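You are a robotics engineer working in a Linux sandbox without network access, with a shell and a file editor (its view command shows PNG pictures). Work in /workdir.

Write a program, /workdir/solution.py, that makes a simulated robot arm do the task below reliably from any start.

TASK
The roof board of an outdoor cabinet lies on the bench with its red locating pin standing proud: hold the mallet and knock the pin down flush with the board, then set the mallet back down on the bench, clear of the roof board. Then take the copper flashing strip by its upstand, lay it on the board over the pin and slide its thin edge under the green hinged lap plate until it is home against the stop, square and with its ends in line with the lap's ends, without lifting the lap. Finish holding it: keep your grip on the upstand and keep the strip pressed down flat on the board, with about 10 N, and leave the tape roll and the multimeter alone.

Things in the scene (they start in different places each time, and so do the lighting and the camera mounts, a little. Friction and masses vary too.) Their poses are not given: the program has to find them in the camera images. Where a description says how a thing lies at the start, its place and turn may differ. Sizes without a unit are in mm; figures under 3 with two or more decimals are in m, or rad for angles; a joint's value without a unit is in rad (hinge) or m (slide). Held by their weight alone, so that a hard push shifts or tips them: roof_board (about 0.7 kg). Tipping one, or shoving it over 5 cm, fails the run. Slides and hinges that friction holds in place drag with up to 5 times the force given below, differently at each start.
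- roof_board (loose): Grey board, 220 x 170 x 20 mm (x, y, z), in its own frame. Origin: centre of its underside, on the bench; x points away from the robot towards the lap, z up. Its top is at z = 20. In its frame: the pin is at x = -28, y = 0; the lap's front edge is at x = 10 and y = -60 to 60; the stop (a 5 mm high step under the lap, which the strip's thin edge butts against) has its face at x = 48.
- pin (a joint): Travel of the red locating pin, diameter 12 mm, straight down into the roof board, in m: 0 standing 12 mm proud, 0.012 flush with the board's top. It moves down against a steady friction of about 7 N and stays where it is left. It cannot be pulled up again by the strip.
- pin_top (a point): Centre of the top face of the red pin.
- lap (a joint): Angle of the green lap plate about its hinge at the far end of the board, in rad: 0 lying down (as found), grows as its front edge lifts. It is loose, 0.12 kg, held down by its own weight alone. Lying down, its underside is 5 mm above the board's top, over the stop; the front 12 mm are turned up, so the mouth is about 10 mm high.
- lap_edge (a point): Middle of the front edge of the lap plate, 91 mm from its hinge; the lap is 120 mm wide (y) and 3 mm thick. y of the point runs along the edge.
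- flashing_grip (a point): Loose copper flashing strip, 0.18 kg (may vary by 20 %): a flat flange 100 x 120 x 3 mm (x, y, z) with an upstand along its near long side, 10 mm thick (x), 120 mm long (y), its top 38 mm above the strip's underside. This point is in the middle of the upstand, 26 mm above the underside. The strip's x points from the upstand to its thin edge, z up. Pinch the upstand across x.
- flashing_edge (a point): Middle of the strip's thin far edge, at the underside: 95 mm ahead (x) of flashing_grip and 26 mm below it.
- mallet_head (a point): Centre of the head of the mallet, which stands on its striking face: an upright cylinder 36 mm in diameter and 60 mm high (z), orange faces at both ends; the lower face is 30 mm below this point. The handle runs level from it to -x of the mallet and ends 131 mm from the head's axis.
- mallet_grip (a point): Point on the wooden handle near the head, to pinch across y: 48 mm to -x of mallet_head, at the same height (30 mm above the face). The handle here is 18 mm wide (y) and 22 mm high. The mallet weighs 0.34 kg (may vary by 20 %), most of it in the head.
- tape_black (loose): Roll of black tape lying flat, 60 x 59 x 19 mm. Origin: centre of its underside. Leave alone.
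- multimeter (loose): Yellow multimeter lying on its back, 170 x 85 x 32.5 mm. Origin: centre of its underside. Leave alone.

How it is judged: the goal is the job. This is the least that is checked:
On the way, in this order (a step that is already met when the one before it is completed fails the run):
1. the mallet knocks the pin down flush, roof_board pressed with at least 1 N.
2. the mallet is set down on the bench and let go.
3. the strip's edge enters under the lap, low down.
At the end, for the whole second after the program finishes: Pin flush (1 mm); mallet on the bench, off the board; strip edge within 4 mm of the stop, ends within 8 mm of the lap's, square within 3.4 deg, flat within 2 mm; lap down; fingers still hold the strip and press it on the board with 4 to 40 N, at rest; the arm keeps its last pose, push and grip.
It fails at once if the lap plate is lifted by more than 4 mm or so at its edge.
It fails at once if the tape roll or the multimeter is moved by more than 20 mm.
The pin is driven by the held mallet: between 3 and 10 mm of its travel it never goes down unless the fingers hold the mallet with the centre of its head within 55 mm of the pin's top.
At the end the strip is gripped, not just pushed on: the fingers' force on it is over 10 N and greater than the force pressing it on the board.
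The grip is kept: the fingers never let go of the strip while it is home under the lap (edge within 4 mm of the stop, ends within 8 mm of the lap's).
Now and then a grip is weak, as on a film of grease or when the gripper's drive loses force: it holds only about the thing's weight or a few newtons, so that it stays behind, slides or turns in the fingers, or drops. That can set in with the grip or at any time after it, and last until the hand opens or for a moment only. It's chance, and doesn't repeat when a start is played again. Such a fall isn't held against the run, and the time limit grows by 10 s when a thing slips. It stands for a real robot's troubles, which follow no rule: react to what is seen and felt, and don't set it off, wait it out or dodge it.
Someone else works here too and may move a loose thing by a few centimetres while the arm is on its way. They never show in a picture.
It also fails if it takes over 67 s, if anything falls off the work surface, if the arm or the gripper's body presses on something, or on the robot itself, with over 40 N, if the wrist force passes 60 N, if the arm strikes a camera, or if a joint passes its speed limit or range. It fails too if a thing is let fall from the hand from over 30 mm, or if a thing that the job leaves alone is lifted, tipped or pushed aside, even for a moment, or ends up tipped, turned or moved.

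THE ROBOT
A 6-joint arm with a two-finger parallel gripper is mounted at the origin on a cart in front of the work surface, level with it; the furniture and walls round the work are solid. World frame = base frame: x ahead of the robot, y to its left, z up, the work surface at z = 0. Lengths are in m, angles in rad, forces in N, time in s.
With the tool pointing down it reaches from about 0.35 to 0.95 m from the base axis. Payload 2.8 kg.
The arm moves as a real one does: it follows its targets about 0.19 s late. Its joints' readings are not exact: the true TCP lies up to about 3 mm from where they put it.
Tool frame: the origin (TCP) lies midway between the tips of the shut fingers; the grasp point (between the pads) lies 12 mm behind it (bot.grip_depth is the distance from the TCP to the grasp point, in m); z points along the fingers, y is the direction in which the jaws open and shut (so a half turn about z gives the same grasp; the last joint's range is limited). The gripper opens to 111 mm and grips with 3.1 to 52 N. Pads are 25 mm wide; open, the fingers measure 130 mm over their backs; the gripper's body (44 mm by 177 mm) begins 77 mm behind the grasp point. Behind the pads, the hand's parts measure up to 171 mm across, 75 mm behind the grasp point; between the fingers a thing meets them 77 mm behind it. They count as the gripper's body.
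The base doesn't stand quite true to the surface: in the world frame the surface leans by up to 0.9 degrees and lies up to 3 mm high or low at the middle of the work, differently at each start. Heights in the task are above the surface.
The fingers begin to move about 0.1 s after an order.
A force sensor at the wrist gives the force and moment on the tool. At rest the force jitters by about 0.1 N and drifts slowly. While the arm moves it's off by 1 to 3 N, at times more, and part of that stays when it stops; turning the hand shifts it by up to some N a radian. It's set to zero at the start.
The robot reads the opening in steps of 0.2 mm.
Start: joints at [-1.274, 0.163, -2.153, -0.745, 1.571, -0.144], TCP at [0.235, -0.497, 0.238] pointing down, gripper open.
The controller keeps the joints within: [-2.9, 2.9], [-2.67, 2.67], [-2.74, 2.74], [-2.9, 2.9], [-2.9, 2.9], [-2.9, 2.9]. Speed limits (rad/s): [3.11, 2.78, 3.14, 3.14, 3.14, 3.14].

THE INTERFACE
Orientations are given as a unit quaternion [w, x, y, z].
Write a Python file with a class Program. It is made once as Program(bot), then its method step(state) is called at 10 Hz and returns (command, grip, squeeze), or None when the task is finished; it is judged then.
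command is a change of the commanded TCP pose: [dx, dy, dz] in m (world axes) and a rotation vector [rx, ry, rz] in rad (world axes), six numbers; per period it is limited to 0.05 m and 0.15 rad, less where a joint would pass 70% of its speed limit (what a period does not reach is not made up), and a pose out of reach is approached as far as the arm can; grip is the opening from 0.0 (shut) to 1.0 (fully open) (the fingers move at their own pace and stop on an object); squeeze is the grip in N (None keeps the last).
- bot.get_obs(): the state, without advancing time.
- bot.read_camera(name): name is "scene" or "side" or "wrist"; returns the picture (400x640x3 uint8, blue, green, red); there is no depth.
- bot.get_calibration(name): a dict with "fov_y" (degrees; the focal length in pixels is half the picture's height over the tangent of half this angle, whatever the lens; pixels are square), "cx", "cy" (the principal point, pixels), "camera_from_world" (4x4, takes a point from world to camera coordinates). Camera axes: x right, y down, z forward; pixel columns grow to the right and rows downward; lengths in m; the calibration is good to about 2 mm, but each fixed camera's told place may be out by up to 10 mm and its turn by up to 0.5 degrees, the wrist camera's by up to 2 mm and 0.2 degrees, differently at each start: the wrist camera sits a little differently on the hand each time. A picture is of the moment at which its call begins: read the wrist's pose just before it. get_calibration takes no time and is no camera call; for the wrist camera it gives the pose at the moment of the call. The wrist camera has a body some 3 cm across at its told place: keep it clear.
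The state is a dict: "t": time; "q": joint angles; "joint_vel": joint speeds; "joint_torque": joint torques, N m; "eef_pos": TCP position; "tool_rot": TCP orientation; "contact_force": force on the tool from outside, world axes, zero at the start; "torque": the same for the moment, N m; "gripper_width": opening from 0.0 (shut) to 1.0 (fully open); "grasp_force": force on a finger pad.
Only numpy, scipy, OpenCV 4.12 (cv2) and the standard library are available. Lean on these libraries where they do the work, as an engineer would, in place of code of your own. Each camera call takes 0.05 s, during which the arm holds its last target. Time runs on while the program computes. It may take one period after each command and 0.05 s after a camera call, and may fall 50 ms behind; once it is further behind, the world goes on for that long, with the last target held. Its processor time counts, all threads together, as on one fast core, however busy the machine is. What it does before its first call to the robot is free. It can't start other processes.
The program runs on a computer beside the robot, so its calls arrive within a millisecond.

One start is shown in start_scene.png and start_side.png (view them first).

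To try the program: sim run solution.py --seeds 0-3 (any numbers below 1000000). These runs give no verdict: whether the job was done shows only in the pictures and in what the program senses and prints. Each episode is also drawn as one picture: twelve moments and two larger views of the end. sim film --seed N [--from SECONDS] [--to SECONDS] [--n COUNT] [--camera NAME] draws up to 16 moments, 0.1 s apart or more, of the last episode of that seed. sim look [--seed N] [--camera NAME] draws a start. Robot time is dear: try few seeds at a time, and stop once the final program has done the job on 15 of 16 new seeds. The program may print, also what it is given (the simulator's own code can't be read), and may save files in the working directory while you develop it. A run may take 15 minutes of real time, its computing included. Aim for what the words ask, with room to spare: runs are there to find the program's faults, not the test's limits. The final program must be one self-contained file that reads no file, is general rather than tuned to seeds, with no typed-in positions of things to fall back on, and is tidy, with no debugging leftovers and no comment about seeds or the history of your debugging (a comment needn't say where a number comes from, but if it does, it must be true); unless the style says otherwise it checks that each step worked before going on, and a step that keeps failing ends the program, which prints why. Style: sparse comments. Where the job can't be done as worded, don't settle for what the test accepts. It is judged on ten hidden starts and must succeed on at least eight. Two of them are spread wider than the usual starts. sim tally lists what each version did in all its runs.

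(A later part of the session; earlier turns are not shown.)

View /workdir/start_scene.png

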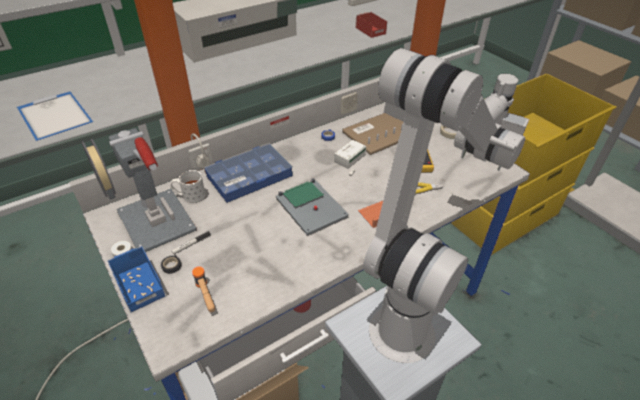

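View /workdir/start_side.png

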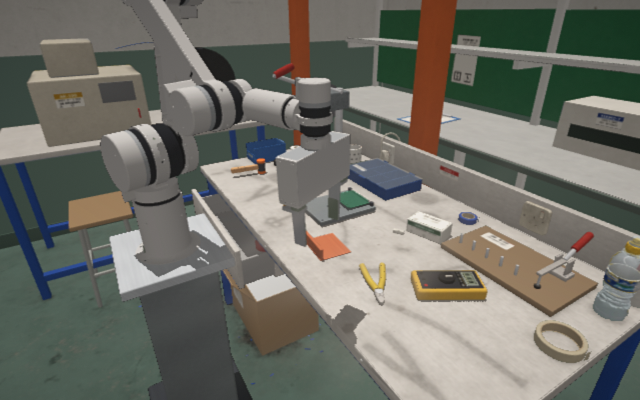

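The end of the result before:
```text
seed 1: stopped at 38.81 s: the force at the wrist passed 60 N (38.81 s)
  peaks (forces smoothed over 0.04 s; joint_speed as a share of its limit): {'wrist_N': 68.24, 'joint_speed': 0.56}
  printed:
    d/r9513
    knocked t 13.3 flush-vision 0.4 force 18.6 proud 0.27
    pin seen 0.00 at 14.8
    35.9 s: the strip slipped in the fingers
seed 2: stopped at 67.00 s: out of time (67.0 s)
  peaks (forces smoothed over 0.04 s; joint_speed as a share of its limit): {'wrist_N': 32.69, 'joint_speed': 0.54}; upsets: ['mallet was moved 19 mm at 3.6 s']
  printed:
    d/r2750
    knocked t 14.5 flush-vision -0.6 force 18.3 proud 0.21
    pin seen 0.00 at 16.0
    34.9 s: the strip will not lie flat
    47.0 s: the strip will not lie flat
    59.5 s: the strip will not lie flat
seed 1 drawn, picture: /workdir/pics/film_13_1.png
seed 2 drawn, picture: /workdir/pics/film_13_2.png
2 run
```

```bash
cd /workdir; sed -n '/^25\./,/^39/p' d/r9513/log.txt | sed 's/fit_strip.//; s/g 52 9.7//' | cut -c1-200
```

```bash
cd /workdir; sed -n '/^28\./,/^35/p' d/r2750/log.txt | sed 's/fit_strip.//; s/g 52 9.7//' | cut -c1-200
```

```text
25.10 lay_strip/bring_to_board/carry cmd [ 340.41 -192.98   23.98] err [ -6.89 -53.5    0.49] F [ 0.94 -0.15  2.04] M [ 0.03 -0.08  0.01] 
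25.20 lay_strip/bring_to_board/carry cmd [ 350.94 -166.32   35.83] err [-15.35 -65.91 -11.45] F [ 0.35 -0.55  1.25] M [-0.04 -0.07  0.  ] 
   HELD 0.98 [-0.01  0.01  0.03] [0.01 0.   0.01] world [ 337.71 -210.1    12.94] [-0.69  1.45 -6.71]
25.30 lay_strip/bring_to_board/carry cmd [ 360.82 -135.9    50.96] err [-22.56 -74.98 -26.94] F [0.03 0.2  2.98] M [-0.06 -0.09 -0.01] 
25.45 lay_strip/bring_to_board/carry cmd [ 368.51 -103.06   50.94] err [-22.36 -73.1  -22.51] F [-0.95 -0.68  0.39] M [ 0.02 -0.1  -0.01] 
25.55 lay_strip/bring_to_board/carry cmd [373.31 -69.85  50.93] err [-20.16 -84.5  -14.06] F [-0.16 -1.46 -1.28] M [-0.01 -0.06  0.01] 
   HELD 0.98 [-0.01 -0.    0.08] [ 0.06  0.   -0.  ] world [ 363.09 -127.32   36.49] [-0.67  2.98 -0.89]
25.65 lay_strip/bring_to_board/carry cmd [375.17 -38.51  50.91] err [-11.17 -89.52  -3.41] F [-0.95 -0.02  1.87] M [-0.02 -0.16  0.02] 
25.80 lay_strip/bring_to_board/carry cmd [374.68 -10.99  50.9 ] err [ -1.78 -73.95   0.37] F [-1.43  0.73  0.71] M [ 0.05 -0.17  0.  ] 
25.90 lay_strip/bring_to_board/carry cmd [372.83  11.3   50.89] err [  1.45 -71.07  -0.81] F [1.37 1.29 0.3 ] M [ 0.02 -0.14  0.02] 
   HELD 0.98 [ 0.03 -0.01  0.02] [-0.01  0.    0.01] world [373.08 -32.49  38.46] [-0.33  5.14  5.34]
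26.00 lay_strip/bring_to_board/carry cmd [370.63  27.56  50.88] err [  3.81 -60.7   -1.39] F [-1.38  1.47  2.09] M [ 0.06 -0.2   0.01] 
26.15 lay_strip/bring_to_board/carry cmd [369.95  37.49  50.87] err [  2.97 -37.71  -0.95] F [ 0.1  -0.    0.57] M [ 0.11 -0.18  0.  ] 
26.25 lay_strip/bring_to_board/carry cmd [370.39  40.9   50.87] err [  0.58 -26.06  -1.1 ] F [ 1.34 -0.18  0.68] M [ 0.07 -0.18 -0.01] 
   HELD 0.98 [ 0.   -0.01 -0.02] [-0.02  0.    0.01] world [366.8   28.07  38.32] [-0.16  6.53  9.46]
26.35 lay_strip/bring_to_board/carry cmd [370.39  40.9   50.87] err [ -1.89 -13.35  -1.52] F [ 0.04 -0.12  0.54] M [ 0.08 -0.2  -0.01] 
26.50 lay_strip/bring_to_board/carry cmd [370.39  40.9   50.87] err [-4.35 -2.85 -1.51] F [-0.69  1.09  0.11] M [ 0.09 -0.15  0.01] 
26.60 lay_strip/bring_to_board/carry/settle cmd [370.39  40.9   50.87] err [-2.39 -1.28 -0.4 ] F [-0.42  1.02  0.95] M [ 0.04 -0.21  0.01] 
   HELD 0.98 [ 0.02 -0.01  0.04] [ 0.03  0.   -0.  ] world [367.48  40.47  40.01] [ 0.09  6.6  10.12]
   SPOT board True 0.99 [467.35  57.75  -0.61] [-0.02  0.01 10.23] 
26.70 lay_strip/move cmd [371.25  40.31  47.29] err [-2.06 -0.4   3.69] F [-0.7   0.46  1.39] M [ 0.05 -0.21 -0.  ]  cop [ 95.   -58.45] rp [0.01 6.38] [0.09 6.6 ]
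26.85 lay_strip/move cmd [372.11  39.72  43.71] err [-2.22  0.32  7.47] F [-0.68  0.48  1.63] M [ 0.03 -0.18  0.02]  cop [ 95. -60.] rp [0.   6.25] [0.1  6.55]
26.95 lay_strip/move cmd [372.11  39.72  43.71] err [-1.69  0.32  7.25] F [-0.81  0.98  1.8 ] M [ 0.04 -0.15 -0.01]  cop [ 95. -60.] rp [0.   6.25] [0.09 6.48]
27.05 lay_strip/move cmd [372.11  39.72  43.71] err [0.33 0.22 5.49] F [-0.42  1.29  2.41] M [ 0.03 -0.25  0.01]  cop [ 95. -60.] rp [0.   6.25] [0.01 6.12]
27.15 lay_strip/move cmd [372.11  39.72  43.71] err [-0.99  0.35  1.16] F [-0.35 -0.21  1.09] M [ 0.06 -0.18  0.01]  cop [95.  24.1] rp [0.   6.25] [0.12 6.44]
27.25 lay_strip/move/settle cmd [372.11  39.72  43.71] err [-1.32  0.39 -0.31] F [-0.58  0.53  1.31] M [ 0.04 -0.18 -0.01]  cop [ 95. -60.] rp [0.   6.25] [0.14 6.52]
27.35 lay_strip/touch_down cmd [372.11  39.72  43.21] err [-0.69  0.34  0.63] F [0. 0. 0.] M [0. 0. 0.]  cop [-0.  0.] rp [0.   6.25] [0.12 6.38]
27.45 lay_strip/touch_down cmd [372.11  39.72  42.71] err [-0.35  0.32  1.36] F [ 0.17  0.45 -0.97] M [0.   0.02 0.  ]  cop [ -5.   -37.78] rp [0.   6.25] [0.1  6.31]
27.55 lay_strip/touch_down cmd [372.11  39.72  42.21] err [0.08 0.29 2.21] F [ 0.21 -0.13 -0.43] M [-0.01  0.01  0.  ]  cop [-5.   17.19] rp [0.   6.25] [0.07 6.21]
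27.65 lay_strip/touch_down cmd [372.11  39.72  41.71] err [0.38 0.24 2.67] F [ 0.11  0.01 -0.62] M [-0.    0.01 -0.  ]  cop [-5.    1.42] rp [0.   6.25] [0.06 6.14]
27.75 lay_strip/touch_down cmd [372.11  39.72  41.21] err [0.15 0.29 2.35] F [-0.2   0.42 -0.17] M [ 0.    0.02 -0.  ]  cop [ -0.17 -44.72] rp [0.   6.25] [0.07 6.2 ]
27.85 lay_strip/touch_down cmd [372.11  39.72  40.71] err [-0.09  0.29  2.  ] F [-0.07  0.52 -0.18] M [ 0.01  0.02 -0.  ]  cop [ -5.   -47.63] rp [0.   6.25] [0.09 6.25]
27.95 lay_strip/touch_down cmd [372.11  39.72  40.21] err [-0.15  0.31  1.91] F [-0.04  0.18 -0.51] M [ 0.    0.02 -0.01]  cop [ -5.   -14.74] rp [0.   6.25] [0.09 6.26]
28.05 lay_strip/touch_down cmd [372.11  39.72  39.71] err [-0.13  0.3   1.95] F [ 0.42  0.47 -0.29] M [ 0.    0.01 -0.01]  cop [ -5.   -37.73] rp [0.   6.25] [0.09 6.26]
28.15 lay_strip/touch_down cmd [372.11  39.72  39.21] err [-0.08  0.29  1.99] F [0.37 0.74 0.61] M [-0.02 -0.01 -0.  ]  cop [ -5. -60.] rp [0.   6.25] [0.09 6.25]
28.25 lay_strip/touch_down cmd [372.11  39.72  38.71] err [0.7  0.08 2.24] F [0.18 0.26 1.07] M [-0.02 -0.04 -0.  ]  cop [  8.38 -36.93] rp [0.   6.25] [0.06 6.16]
28.35 lay_strip/seat/bear cmd [372.1   39.74  38.53] err [ 0.92 -0.36  2.01] F [0.24 0.6  2.86] M [ 0.   -0.17  0.03]  cop [ 57.21 -56.29] rp [-0.11  6.25] [0.06 6.14]
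28.45 lay_strip/seat/bear cmd [372.09  39.76  38.42] err [ 1.03 -0.53  1.72] F [-0.5   0.51  5.1 ] M [-0.06 -0.22  0.  ]  cop [ 79.56 -47.92] rp [-0.21  6.25] [0.05 6.11]
28.55 lay_strip/seat/bear cmd [372.08  39.77  38.39] err [ 1.18 -0.56  1.44] F [-1.    0.11  6.78] M [-0.14 -0.27 -0.  ]  cop [ 88.22 -40.82] rp [-0.29  6.25] [0.04 6.08]
28.65 lay_strip/seat/bear cmd [372.07  39.79  38.36] err [ 1.33 -0.59  1.31] F [-1.36  0.16  7.72] M [-0.18 -0.32 -0.01]  cop [ 94.68 -45.24] rp [-0.38  6.25] [0.03 6.05]
28.75 lay_strip/seat/bear cmd [372.05  39.8   38.32] err [ 1.47 -0.62  1.27] F [-1.02  0.36  7.71] M [-0.2  -0.3  -0.01]  cop [ 82.28 -50.74] rp [-0.48  6.25] [0.02 6.02]
   HELD 0.99 [0.11 0.09 1.05] [-0.03  0.    0.04] world [372.28  39.74  29.61] [-0.03  5.99 10.27]
28.85 lay_strip/seat/bear cmd [372.04  39.82  38.27] err [ 1.63 -0.76  1.3 ] F [-0.95  0.83  7.24] M [-0.05 -0.32  0.04]  cop [ 87.61 -47.98] rp [-0.58  6.25] [-0.01  5.99]
29.00 lay_strip/seat/bear cmd [372.03  39.84  38.18] err [ 1.82 -1.13  1.34] F [0.01 1.76 6.94] M [ 0.09 -0.43  0.09]  cop [ 75.99 -55.93] rp [-0.69  6.25] [-0.11  5.98]
29.10 lay_strip/seat/bear cmd [372.01  39.86  38.07] err [ 1.9  -1.45  1.43] F [-0.03  1.77  6.15] M [ 0.12 -0.46  0.09]  cop [ 89.49 -58.2 ] rp [-0.81  6.25] [-0.19  5.97]
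29.20 lay_strip/seat/bear cmd [372.    39.87  38.02] err [ 1.94 -2.08  1.42] F [0.12 1.78 6.63] M [ 0.19 -0.51  0.1 ]  cop [ 90.38 -44.29] rp [-0.89  6.25] [-0.36  5.99]
29.30 lay_strip/seat/bear cmd [372.    39.88  38.03] err [ 2.03 -2.47  1.31] F [-0.6   1.74  7.33] M [ 0.29 -0.43  0.11]  cop [ 95.   -27.65] rp [-0.95  6.25] [-0.46  5.99]
   HELD 0.99 [0.1  0.09 1.29] [0.14 0.   0.07] world [372.71  37.93  29.51] [-0.42  5.99 10.01]
29.40 lay_strip/seat/bear cmd [372.    39.89  38.08] err [ 2.07 -2.56  1.16] F [-1.48  1.06  8.34] M [ 0.24 -0.29  0.1 ]  cop [ 93.74 -14.11] rp [-0.98  6.25] [-0.57  5.99]
29.55 lay_strip/seat/bear cmd [372.    39.88  38.15] err [ 2.1  -2.53  1.04] F [-1.68  0.18  9.04] M [ 0.2  -0.22  0.03]  cop [88.32  4.6 ] rp [-0.97  6.25] [-0.69  5.99]
29.65 lay_strip/seat/bear cmd [372.    39.88  38.22] err [ 2.11 -2.53  0.98] F [-1.84 -0.02  8.81] M [ 0.2  -0.19  0.03]  cop [90.69  9.97] rp [-0.95  6.25] [-0.72  5.99]
29.75 lay_strip/seat/bear cmd [372.    39.87  38.29] err [ 2.16 -2.51  0.95] F [-1.34 -0.14  8.97] M [ 0.19 -0.22  0.02]  cop [82.07 12.79] rp [-0.92  6.25] [-0.73  5.99]
29.85 lay_strip/seat/bear cmd [372.    39.87  38.36] err [ 2.13 -2.52  0.88] F [-1.39 -0.11  8.82] M [ 0.19 -0.24  0.04]  cop [86.34 11.45] rp [-0.9   6.25] [-0.73  5.99]
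   HELD 0.98 [0.12 0.11 1.38] [0.23 0.   0.04] world [372.77  37.97  29.58] [-0.5   6.    9.99]
29.95 lay_strip/seat/bear cmd [372.    39.86  38.42] err [ 2.09 -2.49  0.8 ] F [-1.32  0.    8.66] M [ 0.21 -0.23  0.02]  cop [83.79 12.08] rp [-0.88  6.25] [-0.73  6.  ]
30.10 lay_strip/seat/bear cmd [372.    39.86  38.48] err [ 2.11 -2.53  0.74] F [-1.66 -0.13  8.91] M [ 0.22 -0.24  0.02]  cop [92.28 13.87] rp [-0.85  6.25] [-0.73  5.99]
30.20 lay_strip/seat/bear cmd [372.    39.85  38.54] err [ 2.11 -2.5   0.67] F [-1.58 -0.19  8.69] M [ 0.22 -0.24  0.03]  cop [92.35 16.98] rp [-0.81  6.25] [-0.73  6.  ]
30.30 lay_strip/seat/bear cmd [372.    39.85  38.6 ] err [ 2.1  -2.48  0.62] F [-1.42 -0.15  8.95] M [ 0.21 -0.23  0.04]  cop [85.22 14.99] rp [-0.78  6.25] [-0.73  5.99]
30.40 lay_strip/seat/bear cmd [372.    39.84  38.67] err [ 2.12 -2.48  0.56] F [-1.4   0.01  8.72] M [ 0.21 -0.23  0.03]  cop [85.75 11.51] rp [-0.76  6.25] [-0.73  5.99]
   HELD 0.98 [0.12 0.13 1.34] [0.22 0.   0.04] world [372.77  37.96  29.55] [-0.51  6.    9.98]
30.50 lay_strip/seat/bear cmd [372.    39.84  38.74] err [ 2.11 -2.49  0.49] F [-1.59 -0.07  8.98] M [ 0.21 -0.23  0.03]  cop [89.  12.3] rp [-0.74  6.25] [-0.73  5.99]
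30.65 lay_strip/seat/bear cmd [372.    39.83  38.81] err [ 2.14 -2.51  0.42] F [-1.31 -0.09  9.16] M [ 0.2  -0.24  0.03]  cop [81.8  11.85] rp [-0.71  6.25] [-0.74  5.99]
30.75 lay_strip/seat/bear cmd [372.    39.83  38.88] err [ 2.1  -2.49  0.35] F [-1.63 -0.13  8.89] M [ 0.21 -0.24  0.02]  cop [91.84 13.44] rp [-0.69  6.25] [-0.74  5.99]
30.85 lay_strip/seat/bear cmd [372.    39.82  38.94] err [ 2.09 -2.46  0.25] F [-1.6  -0.21  8.9 ] M [ 0.21 -0.23  0.04]  cop [89.59 15.28] rp [-0.66  6.25] [-0.73  6.  ]
30.95 lay_strip/seat/bear cmd [372.    39.82  39.  ] err [ 2.13 -2.47  0.22] F [-1.54 -0.07  8.78] M [ 0.21 -0.23  0.03]  cop [88.66 13.21] rp [-0.63  6.25] [-0.74  5.99]
   HELD 0.98 [0.09 0.13 1.35] [0.23 0.   0.04] world [372.76  37.97  29.56] [-0.5   5.99  9.98]
31.05 lay_strip/seat/bear cmd [372.    39.81  39.06] err [ 2.12 -2.46  0.16] F [-1.63 -0.07  8.65] M [ 0.21 -0.23  0.03]  cop [91.5  11.95] rp [-0.61  6.25] [-0.73  5.99]
31.20 lay_strip/seat/bear cmd [372.    39.81  39.13] err [ 2.12 -2.45  0.08] F [-1.38  0.01  9.  ] M [ 0.23 -0.23  0.03]  cop [83.14 13.81] rp [-0.58  6.25] [-0.73  5.99]
31.30 lay_strip/seat/bear cmd [372.   39.8  39.2] err [ 2.11 -2.39  0.01] F [-1.2  -0.43  8.82] M [ 0.15 -0.28  0.01]  cop [86.87 14.41] rp [-0.55  6.25] [-0.72  5.99]
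31.40 lay_strip/seat/bear cmd [372.    39.8   39.25] err [ 2.14 -2.33 -0.03] F [-1.01 -0.81  8.39] M [ 0.05 -0.37 -0.01]  cop [94.55 12.6 ] rp [-0.52  6.25] [-0.7   5.98]
31.50 lay_strip/seat/bear cmd [372.    39.79  39.31] err [ 2.12 -2.34 -0.09] F [-1.14 -0.87  8.63] M [ 0.05 -0.35 -0.03]  cop [93.9  13.55] rp [-0.5   6.25] [-0.71  5.99]
   HELD 0.98 [0.14 0.14 1.26] [0.21 0.   0.  ] world [372.83  38.23  29.46] [-0.47  5.98  9.94]
31.60 lay_strip/seat/bear cmd [372.    39.79  39.36] err [ 2.15 -2.19 -0.14] F [-0.77 -1.24  8.2 ] M [-0.06 -0.4  -0.06]  cop [94.4  11.85] rp [-0.47  6.25] [-0.67  5.98]
31.75 lay_strip/seat/bear cmd [372.    39.78  39.4 ] err [ 2.15 -2.17 -0.2 ] F [ 0.94 -1.58  8.17] M [-0.1  -0.76 -0.09]  cop [94.66 16.4 ] rp [-0.44  6.25] [-0.66  5.98]
31.85 lay_strip/seat/bear cmd [372.    39.78  39.47] err [ 1.98 -1.95 -0.42] F [ 0.87 -1.11  8.77] M [-0.11 -0.85 -0.1 ]  cop [95.    0.34] rp [-0.44  6.25] [-0.6   6.01]
31.95 lay_strip/seat/bear cmd [372.    39.78  39.51] err [ 2.03 -1.89 -0.27] F [ 0.69 -0.95  7.64] M [-0.12 -0.75 -0.13]  cop [95.   -3.37] rp [-0.45  6.25] [-0.59  6.  ]
32.05 lay_strip/seat/bear cmd [372.    39.78  39.54] err [ 1.98 -1.83 -0.21] F [ 0.89 -0.87  7.  ] M [-0.12 -0.74 -0.09]  cop [95.   -5.35] rp [-0.46  6.25] [-0.57  6.  ]
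   HELD 0.98 [0.14 0.1  1.15] [ 0.16  0.   -0.03] world [372.61  38.61  29.5 ] [-0.41  6.01  9.98]
32.15 lay_strip/seat/bear cmd [372.    39.78  39.56] err [ 1.95 -1.79 -0.19] F [ 1.09 -0.75  6.82] M [-0.11 -0.77 -0.08]  cop [95.   -6.84] rp [-0.47  6.25] [-0.56  6.  ]
   HELD 0.98 [0.13 0.13 1.15] [ 0.15  0.   -0.02] world [372.61  38.62  29.52] [-0.42  6.01  9.99]
   EDGE [-2.28 -2.34 20.12] [-0.42  6.01 -0.46] 0.99
32.30 slide_home/bear cmd [374.4   40.63  37.61] err [-0.44 -2.65  1.78] F [ 1.09 -0.63  6.6 ] M [-0.08 -0.79 -0.08]  cop [95.   -6.59] rp [-0.47  5.  ] [-0.56  6.01]
32.45 slide_home/bear cmd [377.07  41.53  36.88] err [-3.1  -3.53  2.5 ] F [ 1.21 -0.52  6.42] M [-0.07 -0.78 -0.09]  cop [95.   -8.27] rp [-0.47  4.5 ] [-0.56  6.  ]
32.55 slide_home/bear cmd [379.68  42.41  35.58] err [-2.62 -3.97  5.  ] F [-0.1   0.27 -0.14] M [ 0.    0.03 -0.  ]  cop [ -5.   -24.55] rp [-0.47  3.75] [-0.57  5.28]
32.65 slide_home/bear cmd [382.3   43.3   34.25] err [-2.41 -4.5   5.23] F [ 0.23 -0.22 -0.82] M [ 0.02  0.05 -0.02]  cop [-5.   39.93] rp [-0.47  3.  ] [-0.59  4.58]
32.75 slide_home/bear cmd [385.07  43.81  33.37] err [-2.77 -4.52  4.49] F [-0.82 -0.21  0.51] M [0.02 0.07 0.01]  cop [59.1  19.05] rp [-0.47  2.5 ] [-0.58  3.95]
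   HELD 0.98 [-0.01  0.01  0.02] [-0.02  0.    0.02] world [383.86  40.33  25.45] [-0.59  3.25 10.3 ]
32.85 slide_home/bear cmd [387.79  44.31  32.07] err [-2.85 -4.52  4.41] F [0.24 0.13 0.36] M [-0.    0.06  0.01]  cop [-5.   -3.45] rp [-0.48  1.75] [-0.58  3.25]
33.00 slide_home/bear cmd [390.52  44.82  30.85] err [-3.95 -4.18  3.5 ] F [-1.28  0.12  3.46] M [-0.08 -0.07 -0.02]  cop [ 95.   -48.84] rp [-0.48  1.  ] [-0.51  2.6 ]
33.10 slide_home/bear cmd [393.27  45.32  29.53] err [-5.23 -3.69  4.55] F [-0.66 -0.1  -0.34] M [-0.01  0.1   0.  ]  cop [20.38  1.4 ] rp [-0.48  0.25] [-0.47  2.03]
33.20 slide_home/bear cmd [396.13  45.85  29.04] err [-6.03 -2.98  4.09] F [ 0.16 -0.05  0.03] M [ 0.01  0.11 -0.  ]  cop [-5.   23.92] rp [-0.48  0.  ] [-0.46  1.37]
33.30 slide_home/bear cmd [399.03  46.39  29.17] err [-7.29 -2.82  2.24] F [-1.15 -0.76  8.23] M [-0.07  0.13 -0.03]  cop [18.31  5.92] rp [-0.48  0.  ] [-0.44  0.79]
   HELD 0.99 [0.85 0.42 2.61] [ 1.88 -0.    0.06] world [393.98  45.18  22.7 ] [ 1.33  0.2  10.66]
33.40 slide_home/bear cmd [401.94  46.92  29.57] err [-8.24 -2.99  1.61] F [-7.73 -2.14 40.01] M [-0.38  1.66  0.02]  cop [0.69 0.06] rp [-0.48  0.  ] [-0.55  0.2 ]
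33.55 slide_home/bear cmd [404.84  47.46  29.71] err [-8.68 -2.53  1.52] F [-2.07  0.51  8.53] M [-0.18  0.48  0.  ]  cop [ -5.   -33.83] rp [-0.48  0.  ] [-0.51 -0.11]
33.65 slide_home/bear cmd [407.75  48.    30.11] err [-9.01 -2.63  0.96] F [-7.32 -0.58 39.9 ] M [-0.24  1.83  0.04]  cop [-5.   -3.63] rp [-0.48  0.  ] [-0.54 -0.25]
33.75 slide_home/bear cmd [410.66  48.53  30.51] err [-9.07 -2.73  0.54] F [-8.34 -1.25 43.71] M [-0.29  2.    0.04]  cop [-5.   -1.49] rp [-0.48  0.  ] [-0.57 -0.33]
33.85 slide_home/bear cmd [413.56  49.07  30.91] err [-9.42 -2.75  0.1 ] F [-6.24 -1.23 37.17] M [-0.29  1.68  0.02]  cop [-5.   -0.88] rp [-0.48  0.  ] [-0.55 -0.27]
   HELD 0.95 [-0.13 -0.04 -1.84] [ 1.2  -0.    0.06] world [406.2   47.44  18.07] [ 0.67 -0.19 10.85]
33.95 slide_home/bear cmd [416.47  49.6   31.31] err [-9.76 -2.75 -0.31] F [-5.77 -1.79 30.7 ] M [-0.29  1.44  0.01]  cop [-5.    1.99] rp [-0.48  0.  ] [-0.53 -0.19]
34.10 slide_home/bear cmd [416.96  49.7   31.71] err [-6.87 -2.03 -0.81] F [-4.65 -0.81 22.97] M [-0.3   1.11  0.  ]  cop [-5.   -6.57] rp [-0.48  0.  ] [-0.49 -0.08]
34.20 press_home/seat/bear cmd [416.97  49.7   31.97] err [-4.92 -1.64 -1.09] F [-4.24 -0.99 20.65] M [-0.29  0.97  0.01]  cop [-4.35 -5.3 ] rp [-0.49  0.08] [-0.48 -0.03]
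34.30 press_home/seat/bear cmd [416.99  49.71  32.1 ] err [-3.7  -1.3  -1.21] F [-3.13 -1.1  15.45] M [-0.32  0.7   0.01]  cop [-2.86 -7.6 ] rp [-0.51  0.15] [-0.45  0.05]
34.40 press_home/seat/bear cmd [417.    49.71  32.14] err [-3.32 -1.15 -1.26] F [-2.17 -1.39 11.93] M [-0.41  0.47  0.  ]  cop [ -1.64 -11.58] rp [-0.53  0.23] [-0.43  0.14]
34.50 press_home/seat/bear cmd [417.01  49.72  32.12] err [-3.22 -1.03 -1.26] F [-0.91 -1.67  9.86] M [-0.48  0.24 -0.04]  cop [ -5.   -14.37] rp [-0.56  0.31] [-0.41  0.24]
34.60 press_home/seat/bear cmd [417.03  49.73  32.09] err [-3.11 -0.9  -1.17] F [-0.71 -1.74  8.82] M [-0.5   0.1  -0.04]  cop [  3.97 -18.47] rp [-0.6   0.37] [-0.39  0.31]
   LOST 0.58 [-13.22  -1.83 -28.43] [ 5.95 12.69 -1.19]
34.70 withdraw_strip/move cmd [415.13  49.37  32.04] err [-1.14 -0.4  -1.1 ] F [-0.71 -1.93  8.87] M [-0.51  0.08 -0.03]  cop [  7.93 -15.07] rp [-0.59  0.37] [-0.38  0.37]
34.85 withdraw_strip/move cmd [409.73  48.36  31.92] err [ 4.31  0.89 -0.96] F [ 0.44 -1.29  6.21] M [-0.35 -0.1  -0.01]  cop [  1.02 -16.02] rp [-0.56  0.37] [-0.35  0.43]
34.95 withdraw_strip/move cmd [401.65  46.83  31.73] err [12.4   2.41 -0.76] F [ 0.48 -1.31  5.69] M [-0.32 -0.09 -0.01]  cop [-1.73 -9.92] rp [-0.53  0.37] [-0.35  0.43]
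35.05 withdraw_strip/move cmd [392.83  45.12  31.51] err [20.42  4.24 -0.37] F [ 1.23 -0.52 -1.24] M [-0.03  0.07 -0.01]  cop [-5. 60.] rp [-0.49  0.37] [-0.34  0.44]
35.15 withdraw_strip/move cmd [392.9   44.36  31.29] err [15.57  5.35  2.46] F [ 0.79 -1.07 -0.91] M [-0.05  0.13  0.01]  cop [-5. 60.] rp [-0.44  0.37] [-0.43  0.11]
35.25 withdraw_strip/move cmd [392.96  43.68  31.11] err [8.06 5.39 2.96] F [-0.29 -0.73 -1.36] M [-0.05  0.18 -0.02]  cop [-5. 60.] rp [-0.41  0.37] [-0.44  0.08]
35.35 withdraw_strip/move cmd [393.    43.21  30.98] err [2.49 4.17 1.4 ] F [-0.17  0.15 -0.69] M [-0.01  0.16  0.01]  cop [-5.   -6.07] rp [-0.38  0.37] [-0.37  0.34]
35.45 withdraw_strip/move cmd [393.01  43.04  30.94] err [0.81 2.41 0.72] F [-0.18  0.56  0.26] M [-0.01  0.15  0.01]  cop [ -5.   -54.65] rp [-0.38  0.37] [-0.34  0.39]
35.55 withdraw_strip/move cmd [393.01  43.04  30.94] err [0.64 0.86 0.92] F [ 0.17  0.05 -0.4 ] M [-0.01  0.13  0.  ]  cop [-5.    3.78] rp [-0.38  0.37] [-0.36  0.34]
35.65 withdraw_strip/move cmd [393.01  43.04  30.94] err [ 0.65 -0.03  1.07] F [ 0.   -0.14 -0.34] M [-0.03  0.14 -0.  ]  cop [-5.   14.33] rp [-0.38  0.37] [-0.37  0.31]
35.75 withdraw_strip/move cmd [393.01  43.04  30.94] err [ 0.49 -0.39  1.  ] F [ 0.12  0.19 -0.15] M [-0.01  0.14  0.01]  cop [ -5.   -11.45] rp [-0.38  0.37] [-0.36  0.32]
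35.85 recover cmd [393.34  42.46  31.77] err [0. 0. 0.] F [ 0.14  0.56 -0.42] M [-0.01  0.13  0.01]  cop [ -5.   -47.88] rp [-0.36  0.34] [-0.36  0.34]
35.95 recover cmd [393.34  42.46  31.77] err [-0.1  -0.06 -0.08] F [-0.17  0.21  0.06] M [-0.02  0.14 -0.01]  cop [ -5.   -20.12] rp [-0.36  0.34] [-0.35  0.36]
36.05 recover cmd [393.34  42.46  31.77] err [-0.09 -0.33 -0.11] F [-0.07  0.29 -0.19] M [-0.01  0.13 -0.02]  cop [ -5.   -25.59] rp [-0.36  0.34] [-0.35  0.36]
36.15 recover cmd [393.34  42.46  31.77] err [-0.04 -0.39 -0.1 ] F [-0.1   0.29 -0.47] M [ 0.    0.12 -0.01]  cop [ -5.   -19.63] rp [-0.36  0.34] [-0.3   0.34]
36.25 recover/release cmd [393.34  42.46  31.77] err [-0.02 -0.48 -0.1 ] F [-0.14  0.29 -0.34] M [-0.01  0.12  0.01]  cop [ -5.   -27.12] rp [4.7  0.29] [4.77 0.3 ]
36.40 recover/release cmd [393.34  42.46  31.77] err [-0.05 -0.5  -0.11] F [-0.17  0.27 -0.14] M [-0.01  0.13 -0.  ]  cop [ -5.   -26.79] rp [4.7  0.29] [4.77 0.3 ]
36.50 recover/release cmd [393.34  42.46  31.77] err [ 0.01 -0.33 -0.04] F [0.08 0.41 1.65] M [0.01 0.08 0.01] g 0 17.5 cop [ -5.   -32.33] rp [4.7  0.29] [4.81 0.28]
36.60 recover/release cmd [393.34  42.46  31.77] err [ 0.44 -0.36  0.56] F [-0.31  0.05  1.67] M [0.01 0.08 0.01] g 0 29.2 cop [-2.43  0.14] rp [4.7  0.29] [4.78 0.19]
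36.70 pick/rise/move cmd [393.34  42.46  35.94] err [ 0.35 -0.37 -3.46] F [-0.11  0.12  1.85] M [0.   0.08 0.  ] g 0 41.3
36.80 pick/rise/move cmd [393.34  42.46  47.34] err [  0.26  -0.35 -14.8 ] F [-0.33  0.11  1.25] M [-0.    0.08  0.  ] g 0 48.9
36.90 pick/rise/move cmd [393.34  42.46  62.91] err [ -0.65  -0.27 -29.55] F [-0.29 -0.32  1.16] M [ 0.01  0.08 -0.01] g 0 49.7
37.00 pick/rise/move cmd [393.34  42.46  78.49] err [ -2.04  -0.14 -39.94] F [-0.06 -0.25  1.75] M [-0.    0.1  -0.01] g 0 50.0
37.10 pick/rise/move cmd [393.34  42.46  89.89] err [ -1.81  -0.13 -39.88] F [-0.04  0.5   0.57] M [0.   0.09 0.01] g 0 50.0
37.20 pick/rise/move cmd [393.34  42.46  94.06] err [ -0.54  -0.26 -28.48] F [0.58 0.99 0.92] M [-0.01  0.08 -0.01] g 0 50.0
37.30 pick/move cmd [392.81  42.18  94.06] err [  0.58  -0.07 -13.21] F [0.8  0.6  1.08] M [ 0.    0.09 -0.01] g 0 50.0
37.40 pick/move cmd [391.76  41.61  94.06] err [ 1.27  0.65 -2.85] F [0.83 2.32 3.11] M [-0.    0.09 -0.  ] g 0 50.0
37.50 pick/move cmd [391.23  41.33  94.06] err [-0.43  1.76 -0.02] F [0.9  1.44 2.29] M [ 0.02  0.08 -0.02] g 0 50.0
37.60 pick/move cmd [391.23  41.33  94.06] err [-3.83  2.05 -1.35] F [0.55 1.32 1.86] M [-0.04  0.09 -0.01] g 0 50.0
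37.70 pick/move cmd [391.23  41.33  94.06] err [-4.29  0.81 -0.9 ] F [-0.15  0.27  1.94] M [-0.09  0.07  0.01] g 0 50.0
37.80 pick/move cmd [391.23  41.33  94.06] err [-3.18 -0.28  0.23] F [0.15 0.34 2.05] M [-0.09  0.05  0.  ] g 0 50.0
37.90 pick/move/settle cmd [391.23  41.33  94.06] err [-1.93 -0.3   0.38] F [-0.04  0.33  1.74] M [-0.08  0.06 -0.  ] g 0 50.0
   SPOT strip True 0.88 [390.36  42.48   0.03] [ 0.03  0.15 10.87] 
38.00 pick/move cmd [391.16  41.53  90.01] err [-1.17 -0.29  4.36] F [0.04 0.51 1.52] M [-0.09  0.07 -0.01] g 0 50.0
38.15 pick/move cmd [390.97  42.06  78.68] err [-0.26 -0.76 15.9 ] F [0.2  0.62 1.74] M [-0.08  0.07  0.01] g 0 50.0
38.25 pick/move cmd [390.69  42.84  62.3 ] err [ 0.35 -1.47 31.56] F [0.78 0.22 1.42] M [-0.07  0.09 -0.01] g 0 50.0
38.35 pick/move cmd [390.38  43.71  44.13] err [ 4.13 -2.56 45.92] F [ 1.11 -0.4   3.71] M [-0.09  0.07 -0.01] g 0 50.0
38.45 pick/move cmd [390.1   44.49  27.75] err [ 6.51 -3.22 50.87] F [0.03 2.98 2.67] M [-0.1   0.06 -0.01] g 0 50.0
38.55 pick/move cmd [389.9   45.02  16.42] err [ 6.66 -3.2  45.34] F [2.49 1.67 0.3 ] M [-0.13  0.05 -0.01] g 0 50.0
38.65 pick/move cmd [389.83  45.22  12.37] err [ 4.02 -2.31 30.66] F [1.17 1.94 0.79] M [-0.13  0.07 -0.  ] g 0 50.0
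38.75 pick/move cmd [389.83  45.22  12.37] err [-0.32 -0.93 14.21] F [ 0.31 -0.53  2.95] M [-0.15 -0.02 -0.  ] g 1 50.0
```

```text
28.00 lay_strip/bring_to_board/carry cmd [463.    23.14  52.65] err [-4.8  -2.89 -1.25] F [ 0.45 -0.14  1.03] M [ 0.   -0.06 -0.  ] 
28.10 lay_strip/bring_to_board/carry/settle cmd [463.    23.14  52.65] err [-2.59 -1.25 -0.49] F [-0.42 -0.64  1.84] M [-0.04 -0.06  0.02] 
   HELD 0.98 [-0.03  0.01 -0.  ] [ 0.05 -0.   -0.02] world [462.99  22.37  39.95] [ 0.06  0.14 -9.74]
   SPOT board True 0.99 [565.6    5.61  -1.02] [ 0.06  0.12 -9.68] 
28.20 lay_strip/move cmd [463.52  22.97  50.02] err [-1.96 -0.9   2.61] F [-0.44 -1.    1.71] M [-0.05 -0.05  0.01]  cop [56.08 60.  ] rp [ 0.04 -0.  ] [0.06 0.14]
28.35 lay_strip/move cmd [464.79  22.56  43.65] err [-2.37 -0.45  9.31] F [-0.49 -1.12  1.88] M [-0.04 -0.02  0.01]  cop [42.84 60.  ] rp [ 0.02 -0.  ] [0.06 0.05]
28.45 lay_strip/move cmd [466.05  22.15  37.29] err [-2.8  -0.07 15.88] F [-0.15 -0.6   1.99] M [-0.04 -0.05  0.  ]  cop [31.26 47.58] rp [ 0.01 -0.  ] [ 0.06 -0.02]
28.55 lay_strip/move cmd [466.57  21.98  34.66] err [-1.47  0.1  16.57] F [-0.23 -0.49  2.74] M [-0.04 -0.06 -0.  ]  cop [34.38 29.67] rp [-0.  0.] [ 0.12 -0.22]
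28.65 lay_strip/move cmd [466.57  21.98  34.66] err [-0.63 -0.05  9.92] F [ 0.59 -1.33  1.64] M [-0.03 -0.06  0.02]  cop [-5. 60.] rp [0. 0.] [ 0.12 -0.14]
28.75 lay_strip/move cmd [466.57  21.98  34.66] err [-1.59  0.1   2.4 ] F [ 0.02 -0.3   0.98] M [-0.04 -0.03  0.01]  cop [11.61 15.69] rp [0. 0.] [0.1  0.26]
28.85 lay_strip/move cmd [466.57  21.98  34.66] err [-1.69  0.1  -0.63] F [-0.24 -0.61  1.67] M [-0.06 -0.03  0.01]  cop [36.31 41.69] rp [0. 0.] [0.1  0.35]
28.95 lay_strip/touch_down cmd [466.57  21.98  34.16] err [-0.67  0.    0.43] F [0. 0. 0.] M [0. 0. 0.]  cop [-0.  0.] rp [0. 0.] [0.1  0.15]
29.05 lay_strip/touch_down cmd [466.57  21.98  33.66] err [-0.26 -0.07  1.24] F [ 0.16 -0.27 -0.14] M [-0.  0. -0.]  cop [-5.   25.17] rp [0. 0.] [0.1  0.07]
29.15 lay_strip/touch_down cmd [466.57  21.98  33.16] err [ 0.15 -0.11  2.09] F [ 0.08 -0.11 -0.07] M [-0.01  0.01 -0.01]  cop [-5.    4.77] rp [0. 0.] [ 0.11 -0.02]
29.25 lay_strip/touch_down cmd [466.57  21.98  32.66] err [ 0.65 -0.18  2.98] F [-0.09 -0.33 -0.02] M [ 0.   -0.01 -0.01]  cop [ 9.29 38.84] rp [0. 0.] [ 0.12 -0.13]
29.35 lay_strip/touch_down cmd [466.57  21.98  32.16] err [ 0.66 -0.16  2.96] F [-0.18 -0.15  0.02] M [ 0.    0.   -0.01]  cop [14.08 19.69] rp [0. 0.] [ 0.11 -0.13]
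29.45 lay_strip/touch_down cmd [466.57  21.98  31.66] err [ 0.27 -0.15  2.35] F [ 0.24 -0.11  0.02] M [-0.02 -0.01 -0.  ]  cop [-5.   -1.61] rp [0. 0.] [ 0.11 -0.05]
29.55 lay_strip/touch_down cmd [466.57  21.98  31.16] err [ 0.11 -0.08  2.04] F [ 0.22 -0.02 -0.04] M [-0.   -0.01 -0.01]  cop [-5.  -2.1] rp [0. 0.] [ 0.11 -0.01]
29.65 lay_strip/touch_down cmd [466.57  21.98  30.66] err [ 0.1  -0.1   1.98] F [-0.04 -0.41  0.29] M [ 0.01  0.01 -0.02]  cop [-5. 46.] rp [0. 0.] [ 0.11 -0.01]
29.75 lay_strip/touch_down cmd [466.57  21.98  30.16] err [ 0.08 -0.08  1.99] F [-0.33 -0.04 -0.2 ] M [-0.01 -0.   -0.02]  cop [36.69  5.62] rp [0. 0.] [ 0.11 -0.01]
29.85 lay_strip/touch_down cmd [466.57  21.98  29.66] err [ 0.2  -0.14  2.09] F [-0.61  0.03  1.15] M [-0.   -0.03 -0.01]  cop [79.72  8.17] rp [0. 0.] [ 0.11 -0.03]
29.95 lay_strip/seat/bear cmd [466.56  21.98  29.62] err [ 0.52 -0.18  1.91] F [-1.93 -0.21  5.92] M [-0.1   0.09 -0.04]  cop [53.26 -0.86] rp [-0.   -0.04] [ 0.11 -0.09]
30.05 lay_strip/seat/bear cmd [466.57  21.98  29.78] err [ 1.01 -0.25  1.75] F [-2.59 -0.2  12.  ] M [-0.09  0.42 -0.02]  cop [ 9.34 -2.83] rp [-0.01  0.01] [ 0.11 -0.2 ]
30.15 lay_strip/seat/bear cmd [466.59  21.98  30.01] err [ 1.26 -0.26  1.52] F [-3.43  0.14 14.86] M [-0.07  0.63 -0.03]  cop [ 5.23 -6.51] rp [-0.02  0.07] [ 0.12 -0.27]
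30.25 lay_strip/seat/bear cmd [466.6   21.98  30.19] err [ 1.36 -0.28  1.36] F [-3.18  0.26 13.32] M [-0.08  0.57 -0.01]  cop [ 7.38 -9.4 ] rp [-0.04  0.13] [ 0.12 -0.29]
30.35 lay_strip/seat/bear cmd [466.61  21.98  30.26] err [ 1.43 -0.3   1.27] F [-2.06 -0.03  8.68] M [-0.09  0.39 -0.02]  cop [ 4.61 -9.32] rp [-0.06  0.19] [ 0.12 -0.29]
   HELD 0.98 [ 0.04 -0.2  -0.13] [-0.04  0.    0.07] world [469.73  21.75  18.75] [ 0.08 -0.3  -9.57]
30.45 lay_strip/seat/bear cmd [466.63  21.99  30.18] err [ 1.58 -0.33  1.38] F [-0.7  -0.26  3.04] M [-0.12  0.15 -0.02]  cop [  1.7  -23.26] rp [-0.1   0.26] [ 0.12 -0.3 ]
30.60 lay_strip/seat/bear cmd [466.64  21.99  30.53] err [ 1.93 -0.35  1.01] F [-4.34  0.35 19.94] M [-0.03  0.88 -0.02]  cop [ 0.62 -5.99] rp [-0.12  0.33] [ 0.12 -0.29]
30.70 lay_strip/seat/bear cmd [466.66  21.99  30.93] err [ 2.18 -0.4   0.56] F [-6.62  0.3  27.68] M [-0.01  1.17 -0.01]  cop [ 6.46 -2.15] rp [-0.12  0.38] [ 0.12 -0.29]
30.80 lay_strip/seat/bear cmd [466.67  21.99  31.34] err [ 2.36 -0.4   0.12] F [-6.9   0.29 31.52] M [-0.01  1.29 -0.01]  cop [ 3.61 -2.52] rp [-0.13  0.45] [ 0.12 -0.26]
30.90 lay_strip/seat/bear cmd [466.68  21.98  31.71] err [ 2.32 -0.42 -0.23] F [-1.04 -0.41 20.64] M [-0.11  0.07 -0.02]  cop [ 5.7  -0.78] rp [-0.13  0.5 ] [ 0.11 -0.14]
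   HELD 0.98 [ 0.15 -0.22  0.24] [ 0.2  -0.    0.14] world [470.54  21.63  19.09] [ 0.31 -0.03 -9.5 ]
31.00 lay_strip/seat/bear cmd [466.69  21.99  31.89] err [ 2.29 -0.42 -0.37] F [ 2.75 -0.5  12.89] M [-0.21 -0.76 -0.02]  cop [13.56 -6.96] rp [-0.14  0.55] [ 0.11 -0.03]
31.15 lay_strip/seat/bear cmd [466.69  21.99  31.95] err [ 1.81 -0.37 -0.43] F [ 2.   -0.26  9.07] M [-0.24 -0.81 -0.  ]  cop [ 44.51 -14.11] rp [-0.17  0.53] [0.1  0.15]
31.25 lay_strip/seat/bear cmd [466.68  21.99  31.96] err [ 1.62 -0.39 -0.39] F [ 1.96 -0.11  7.96] M [-0.08 -0.86  0.01]  cop [55.65  1.44] rp [-0.17  0.49] [0.08 0.22]
31.35 lay_strip/seat/bear cmd [466.66  21.99  31.87] err [ 1.52 -0.42 -0.3 ] F [ 1.7  -0.13  6.82] M [-0.04 -0.87  0.01]  cop [73.17  9.68] rp [-0.15  0.41] [0.07 0.26]
31.45 lay_strip/seat/bear cmd [466.64  21.99  31.78] err [ 1.49 -0.39 -0.22] F [1.61 0.35 6.62] M [ 0.01 -0.85  0.03]  cop [76.68  1.96] rp [-0.14  0.33] [0.07 0.27]
   HELD 0.99 [ 0.19 -0.05  0.66] [ 0.38 -0.01  0.14] world [469.73  21.77  19.55] [ 0.45  0.26 -9.51]
31.55 lay_strip/seat/bear cmd [466.62  22.    31.66] err [ 1.54 -0.45 -0.09] F [1.58 0.35 6.56] M [-0.02 -0.86  0.02]  cop [81.31 -1.32] rp [-0.15  0.23] [0.07 0.27]
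31.70 lay_strip/seat/bear cmd [466.6   22.    31.57] err [ 1.55 -0.46 -0.03] F [1.69 0.27 6.89] M [-0.03 -0.87  0.01]  cop [74.57 -0.88] rp [-0.15  0.16] [0.07 0.27]
31.80 lay_strip/seat/bear cmd [466.59  22.    31.5 ] err [ 1.56 -0.42  0.07] F [1.8  0.09 6.55] M [ 0.   -0.84  0.01]  cop [69.27  8.74] rp [-0.13  0.09] [0.07 0.27]
31.90 lay_strip/seat/bear cmd [466.59  22.    31.37] err [ 1.96 -0.64  0.58] F [-0.15  0.2   1.  ] M [ 0.02 -0.08  0.01]  cop [56.15 -1.07] rp [-0.13  0.09] [0.04 0.16]
32.00 lay_strip/seat/bear cmd [466.59  22.    31.21] err [ 2.63 -0.89  1.44] F [-0.34  0.03 -0.63] M [ 0.    0.02 -0.01]  cop [26.13  1.71] rp [-0.13  0.09] [ 0.   -0.02]
   HELD 0.97 [-0.03 -0.03 -0.05] [-0.06 -0.    0.01] world [470.93  21.28  20.5 ] [-0.06 -0.16 -9.64]
32.10 lay_strip/seat/bear cmd [466.59  22.    31.05] err [ 2.9  -0.98  2.17] F [-0.29 -0.13 -0.56] M [-0.01  0.   -0.02]  cop [29.34 13.47] rp [-0.13  0.09] [-0.   -0.16]
32.25 lay_strip/seat/bear cmd [466.59  22.    30.88] err [ 1.45 -0.86  1.91] F [-0.24  0.02 -0.44] M [-0.01  0.01  0.01]  cop [23.23 -4.57] rp [-0.13  0.09] [-0.02 -0.07]
32.35 lay_strip/seat/bear cmd [466.59  22.    30.73] err [ 0.78 -0.79  1.37] F [ 0.13  0.36 -0.15] M [ 0.    0.01 -0.04]  cop [ -5.   -38.98] rp [-0.13  0.09] [-0.03  0.01]
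32.45 lay_strip/seat/bear cmd [466.59  22.    30.61] err [ 0.56 -0.76  1.17] F [-0.46  0.18  1.23] M [ 0.   -0.03 -0.01]  cop [65.01 -7.02] rp [-0.13  0.09] [-0.03  0.03]
32.55 lay_strip/seat/bear cmd [466.59  22.    30.51] err [ 0.52 -0.77  1.17] F [-0.62  0.29  2.15] M [-0.   -0.11 -0.02]  cop [ 95.   -10.33] rp [-0.13  0.09] [-0.04  0.02]
   HELD 0.97 [0.03 0.01 0.29] [ 0.12 -0.    0.05] world [468.62  21.51  19.27] [ 0.09  0.   -9.67]
32.65 lay_strip/seat/bear cmd [466.56  21.99  30.2 ] err [ 0.59 -0.76  1.45] F [-0.96  0.22  2.89] M [ 0.09 -0.14  0.02]  cop [95.   32.76] rp [-0.06 -0.03] [-0.03  0.01]
32.80 lay_strip/seat/bear cmd [466.55  21.98  30.09] err [ 0.56 -0.73  1.44] F [-1.68  0.08  5.41] M [ 0.07 -0.02  0.02]  cop [66.43 20.8 ] rp [-0.02 -0.1 ] [-0.03 -0.01]
32.90 lay_strip/seat/bear cmd [466.54  21.98  30.13] err [ 0.62 -0.73  1.41] F [-2.32  0.17  7.91] M [ 0.1   0.17 -0.01]  cop [37.28 14.78] rp [ 0.01 -0.1 ] [-0.03 -0.09]
33.00 lay_strip/seat/bear cmd [466.55  21.97  30.31] err [ 0.75 -0.76  1.21] F [-2.87  0.17 13.06] M [ 0.1   0.46 -0.  ]  cop [8.13 6.25] rp [ 0.02 -0.05] [-0.02 -0.2 ]
33.10 lay_strip/seat/bear cmd [466.56  21.97  30.53] err [ 0.82 -0.78  0.99] F [-3.71  0.18 14.57] M [0.15 0.59 0.01]  cop [10.15  9.19] rp [0.04 0.  ] [-0.02 -0.26]
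   HELD 0.98 [ 0.02  0.05 -0.09] [ 0.32 -0.01  0.08] world [468.91  21.5   18.78] [ 0.29 -0.27 -9.65]
33.20 lay_strip/seat/bear cmd [466.58  21.96  30.74] err [ 0.8  -0.77  0.79] F [-2.84  0.31 14.15] M [ 0.14  0.49 -0.01]  cop [4.6  6.13] rp [0.05 0.06] [-0.02 -0.26]
33.35 lay_strip/seat/bear cmd [466.59  21.95  30.94] err [ 0.78 -0.75  0.57] F [-2.82 -0.06 14.01] M [0.12 0.5  0.  ]  cop [3.34 9.99] rp [0.07 0.13] [-0.02 -0.26]
33.45 lay_strip/seat/bear cmd [466.6   21.95  31.14] err [ 0.79 -0.75  0.37] F [-2.72  0.06 13.86] M [0.12 0.5  0.  ]  cop [2.01 8.27] rp [0.09 0.19] [-0.02 -0.26]
33.55 lay_strip/seat/bear cmd [466.62  21.94  31.35] err [ 0.75 -0.74  0.17] F [-2.75  0.35 14.14] M [0.13 0.5  0.  ]  cop [3.19 4.35] rp [0.09 0.26] [-0.02 -0.26]
33.65 lay_strip/seat/bear cmd [466.63  21.94  31.75] err [ 0.71 -0.74 -0.27] F [-2.17  0.   22.68] M [0.1  0.36 0.  ]  cop [1.52 4.44] rp [0.1  0.32] [-0.02 -0.25]
   HELD 0.97 [-0.03  0.02  0.24] [ 0.1  -0.    0.03] world [468.76  21.5   19.08] [ 0.08 -0.22 -9.7 ]
33.75 lay_strip/seat/bear cmd [466.65  21.93  32.1 ] err [ 0.65 -0.73 -0.59] F [ 4.12 -0.77 19.98] M [-0.03 -0.91 -0.02]  cop [-1.45  6.16] rp [0.12 0.4 ] [-0.02 -0.22]
33.90 lay_strip/seat/bear cmd [466.65  21.93  32.35] err [-0.07 -0.64 -0.86] F [ 3.01 -0.91 15.69] M [-0.05 -0.95 -0.03]  cop [16.71 11.81] rp [0.14 0.43] [-0.03 -0.02]
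34.00 lay_strip/seat/bear cmd [466.66  21.92  32.56] err [-0.46 -0.59 -1.04] F [ 2.98 -0.98 14.19] M [-0.07 -1.01 -0.02]  cop [23.25 13.41] rp [0.17 0.46] [-0.04  0.09]
34.10 lay_strip/seat/bear cmd [466.66  21.92  32.72] err [-0.84 -0.52 -1.19] F [ 3.12 -0.33 12.32] M [-0.06 -1.05 -0.03]  cop [30.21  5.72] rp [0.18 0.47] [-0.04  0.2 ]
34.20 lay_strip/seat/bear cmd [466.65  21.91  32.8 ] err [-1.15 -0.49 -1.28] F [ 2.63 -0.61 10.27] M [-0.07 -1.06 -0.03]  cop [46.63 13.98] rp [0.21 0.44] [-0.05  0.29]
   HELD 0.99 [ 0.23 -0.12  0.92] [ 0.35 -0.    0.14] world [466.87  21.67  19.76] [ 0.33  0.35 -9.59]
34.30 lay_strip/seat/bear cmd [466.64  21.91  32.83] err [-1.35 -0.37 -1.31] F [ 2.33 -1.06  8.95] M [-0.23 -1.01 -0.08]  cop [56.99  9.16] rp [0.22 0.4 ] [-0.03  0.35]
34.45 lay_strip/seat/bear cmd [466.63  21.91  32.78] err [-1.39 -0.31 -1.22] F [ 2.15 -1.16  7.7 ] M [-0.29 -0.99 -0.07]  cop [68.97  5.26] rp [0.23 0.33] [-0.02  0.37]
34.55 lay_strip/seat/bear cmd [466.61  21.91  32.74] err [-1.35 -0.31 -1.17] F [ 1.67 -1.24  7.98] M [-0.33 -0.92 -0.1 ]  cop [70.82  3.13] rp [0.24 0.26] [-0.01  0.37]
34.65 lay_strip/seat/bear cmd [466.6   21.91  32.7 ] err [-1.36 -0.28 -1.14] F [ 1.82 -1.65  7.78] M [-0.38 -0.92 -0.09]  cop [68.73  7.65] rp [0.26 0.19] [-0.01  0.37]
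34.75 lay_strip/seat/bear cmd [466.58  21.91  32.68] err [-1.35 -0.28 -1.1 ] F [ 1.83 -1.69  8.01] M [-0.38 -0.91 -0.12]  cop [65.18  7.64] rp [0.27 0.13] [-0.    0.37]
   HELD 0.99 [ 0.23 -0.17  0.99] [0.15 0.   0.12] world [466.79  21.75  19.87] [ 0.15  0.37 -9.61]
34.85 recover cmd [465.22  21.66  31.56] err [0. 0. 0.] F [ 1.68 -1.89  7.92] M [-0.42 -0.9  -0.11]  cop [68.13  8.18] rp [-0.    0.37] [-0.    0.37]
35.00 recover cmd [465.22  21.66  31.56] err [0.17 0.01 0.16] F [-1.7  -1.19  6.58] M [-0.27 -0.16 -0.1 ]  cop [78.99 11.26] rp [-0.    0.37] [0.01 0.33]
```

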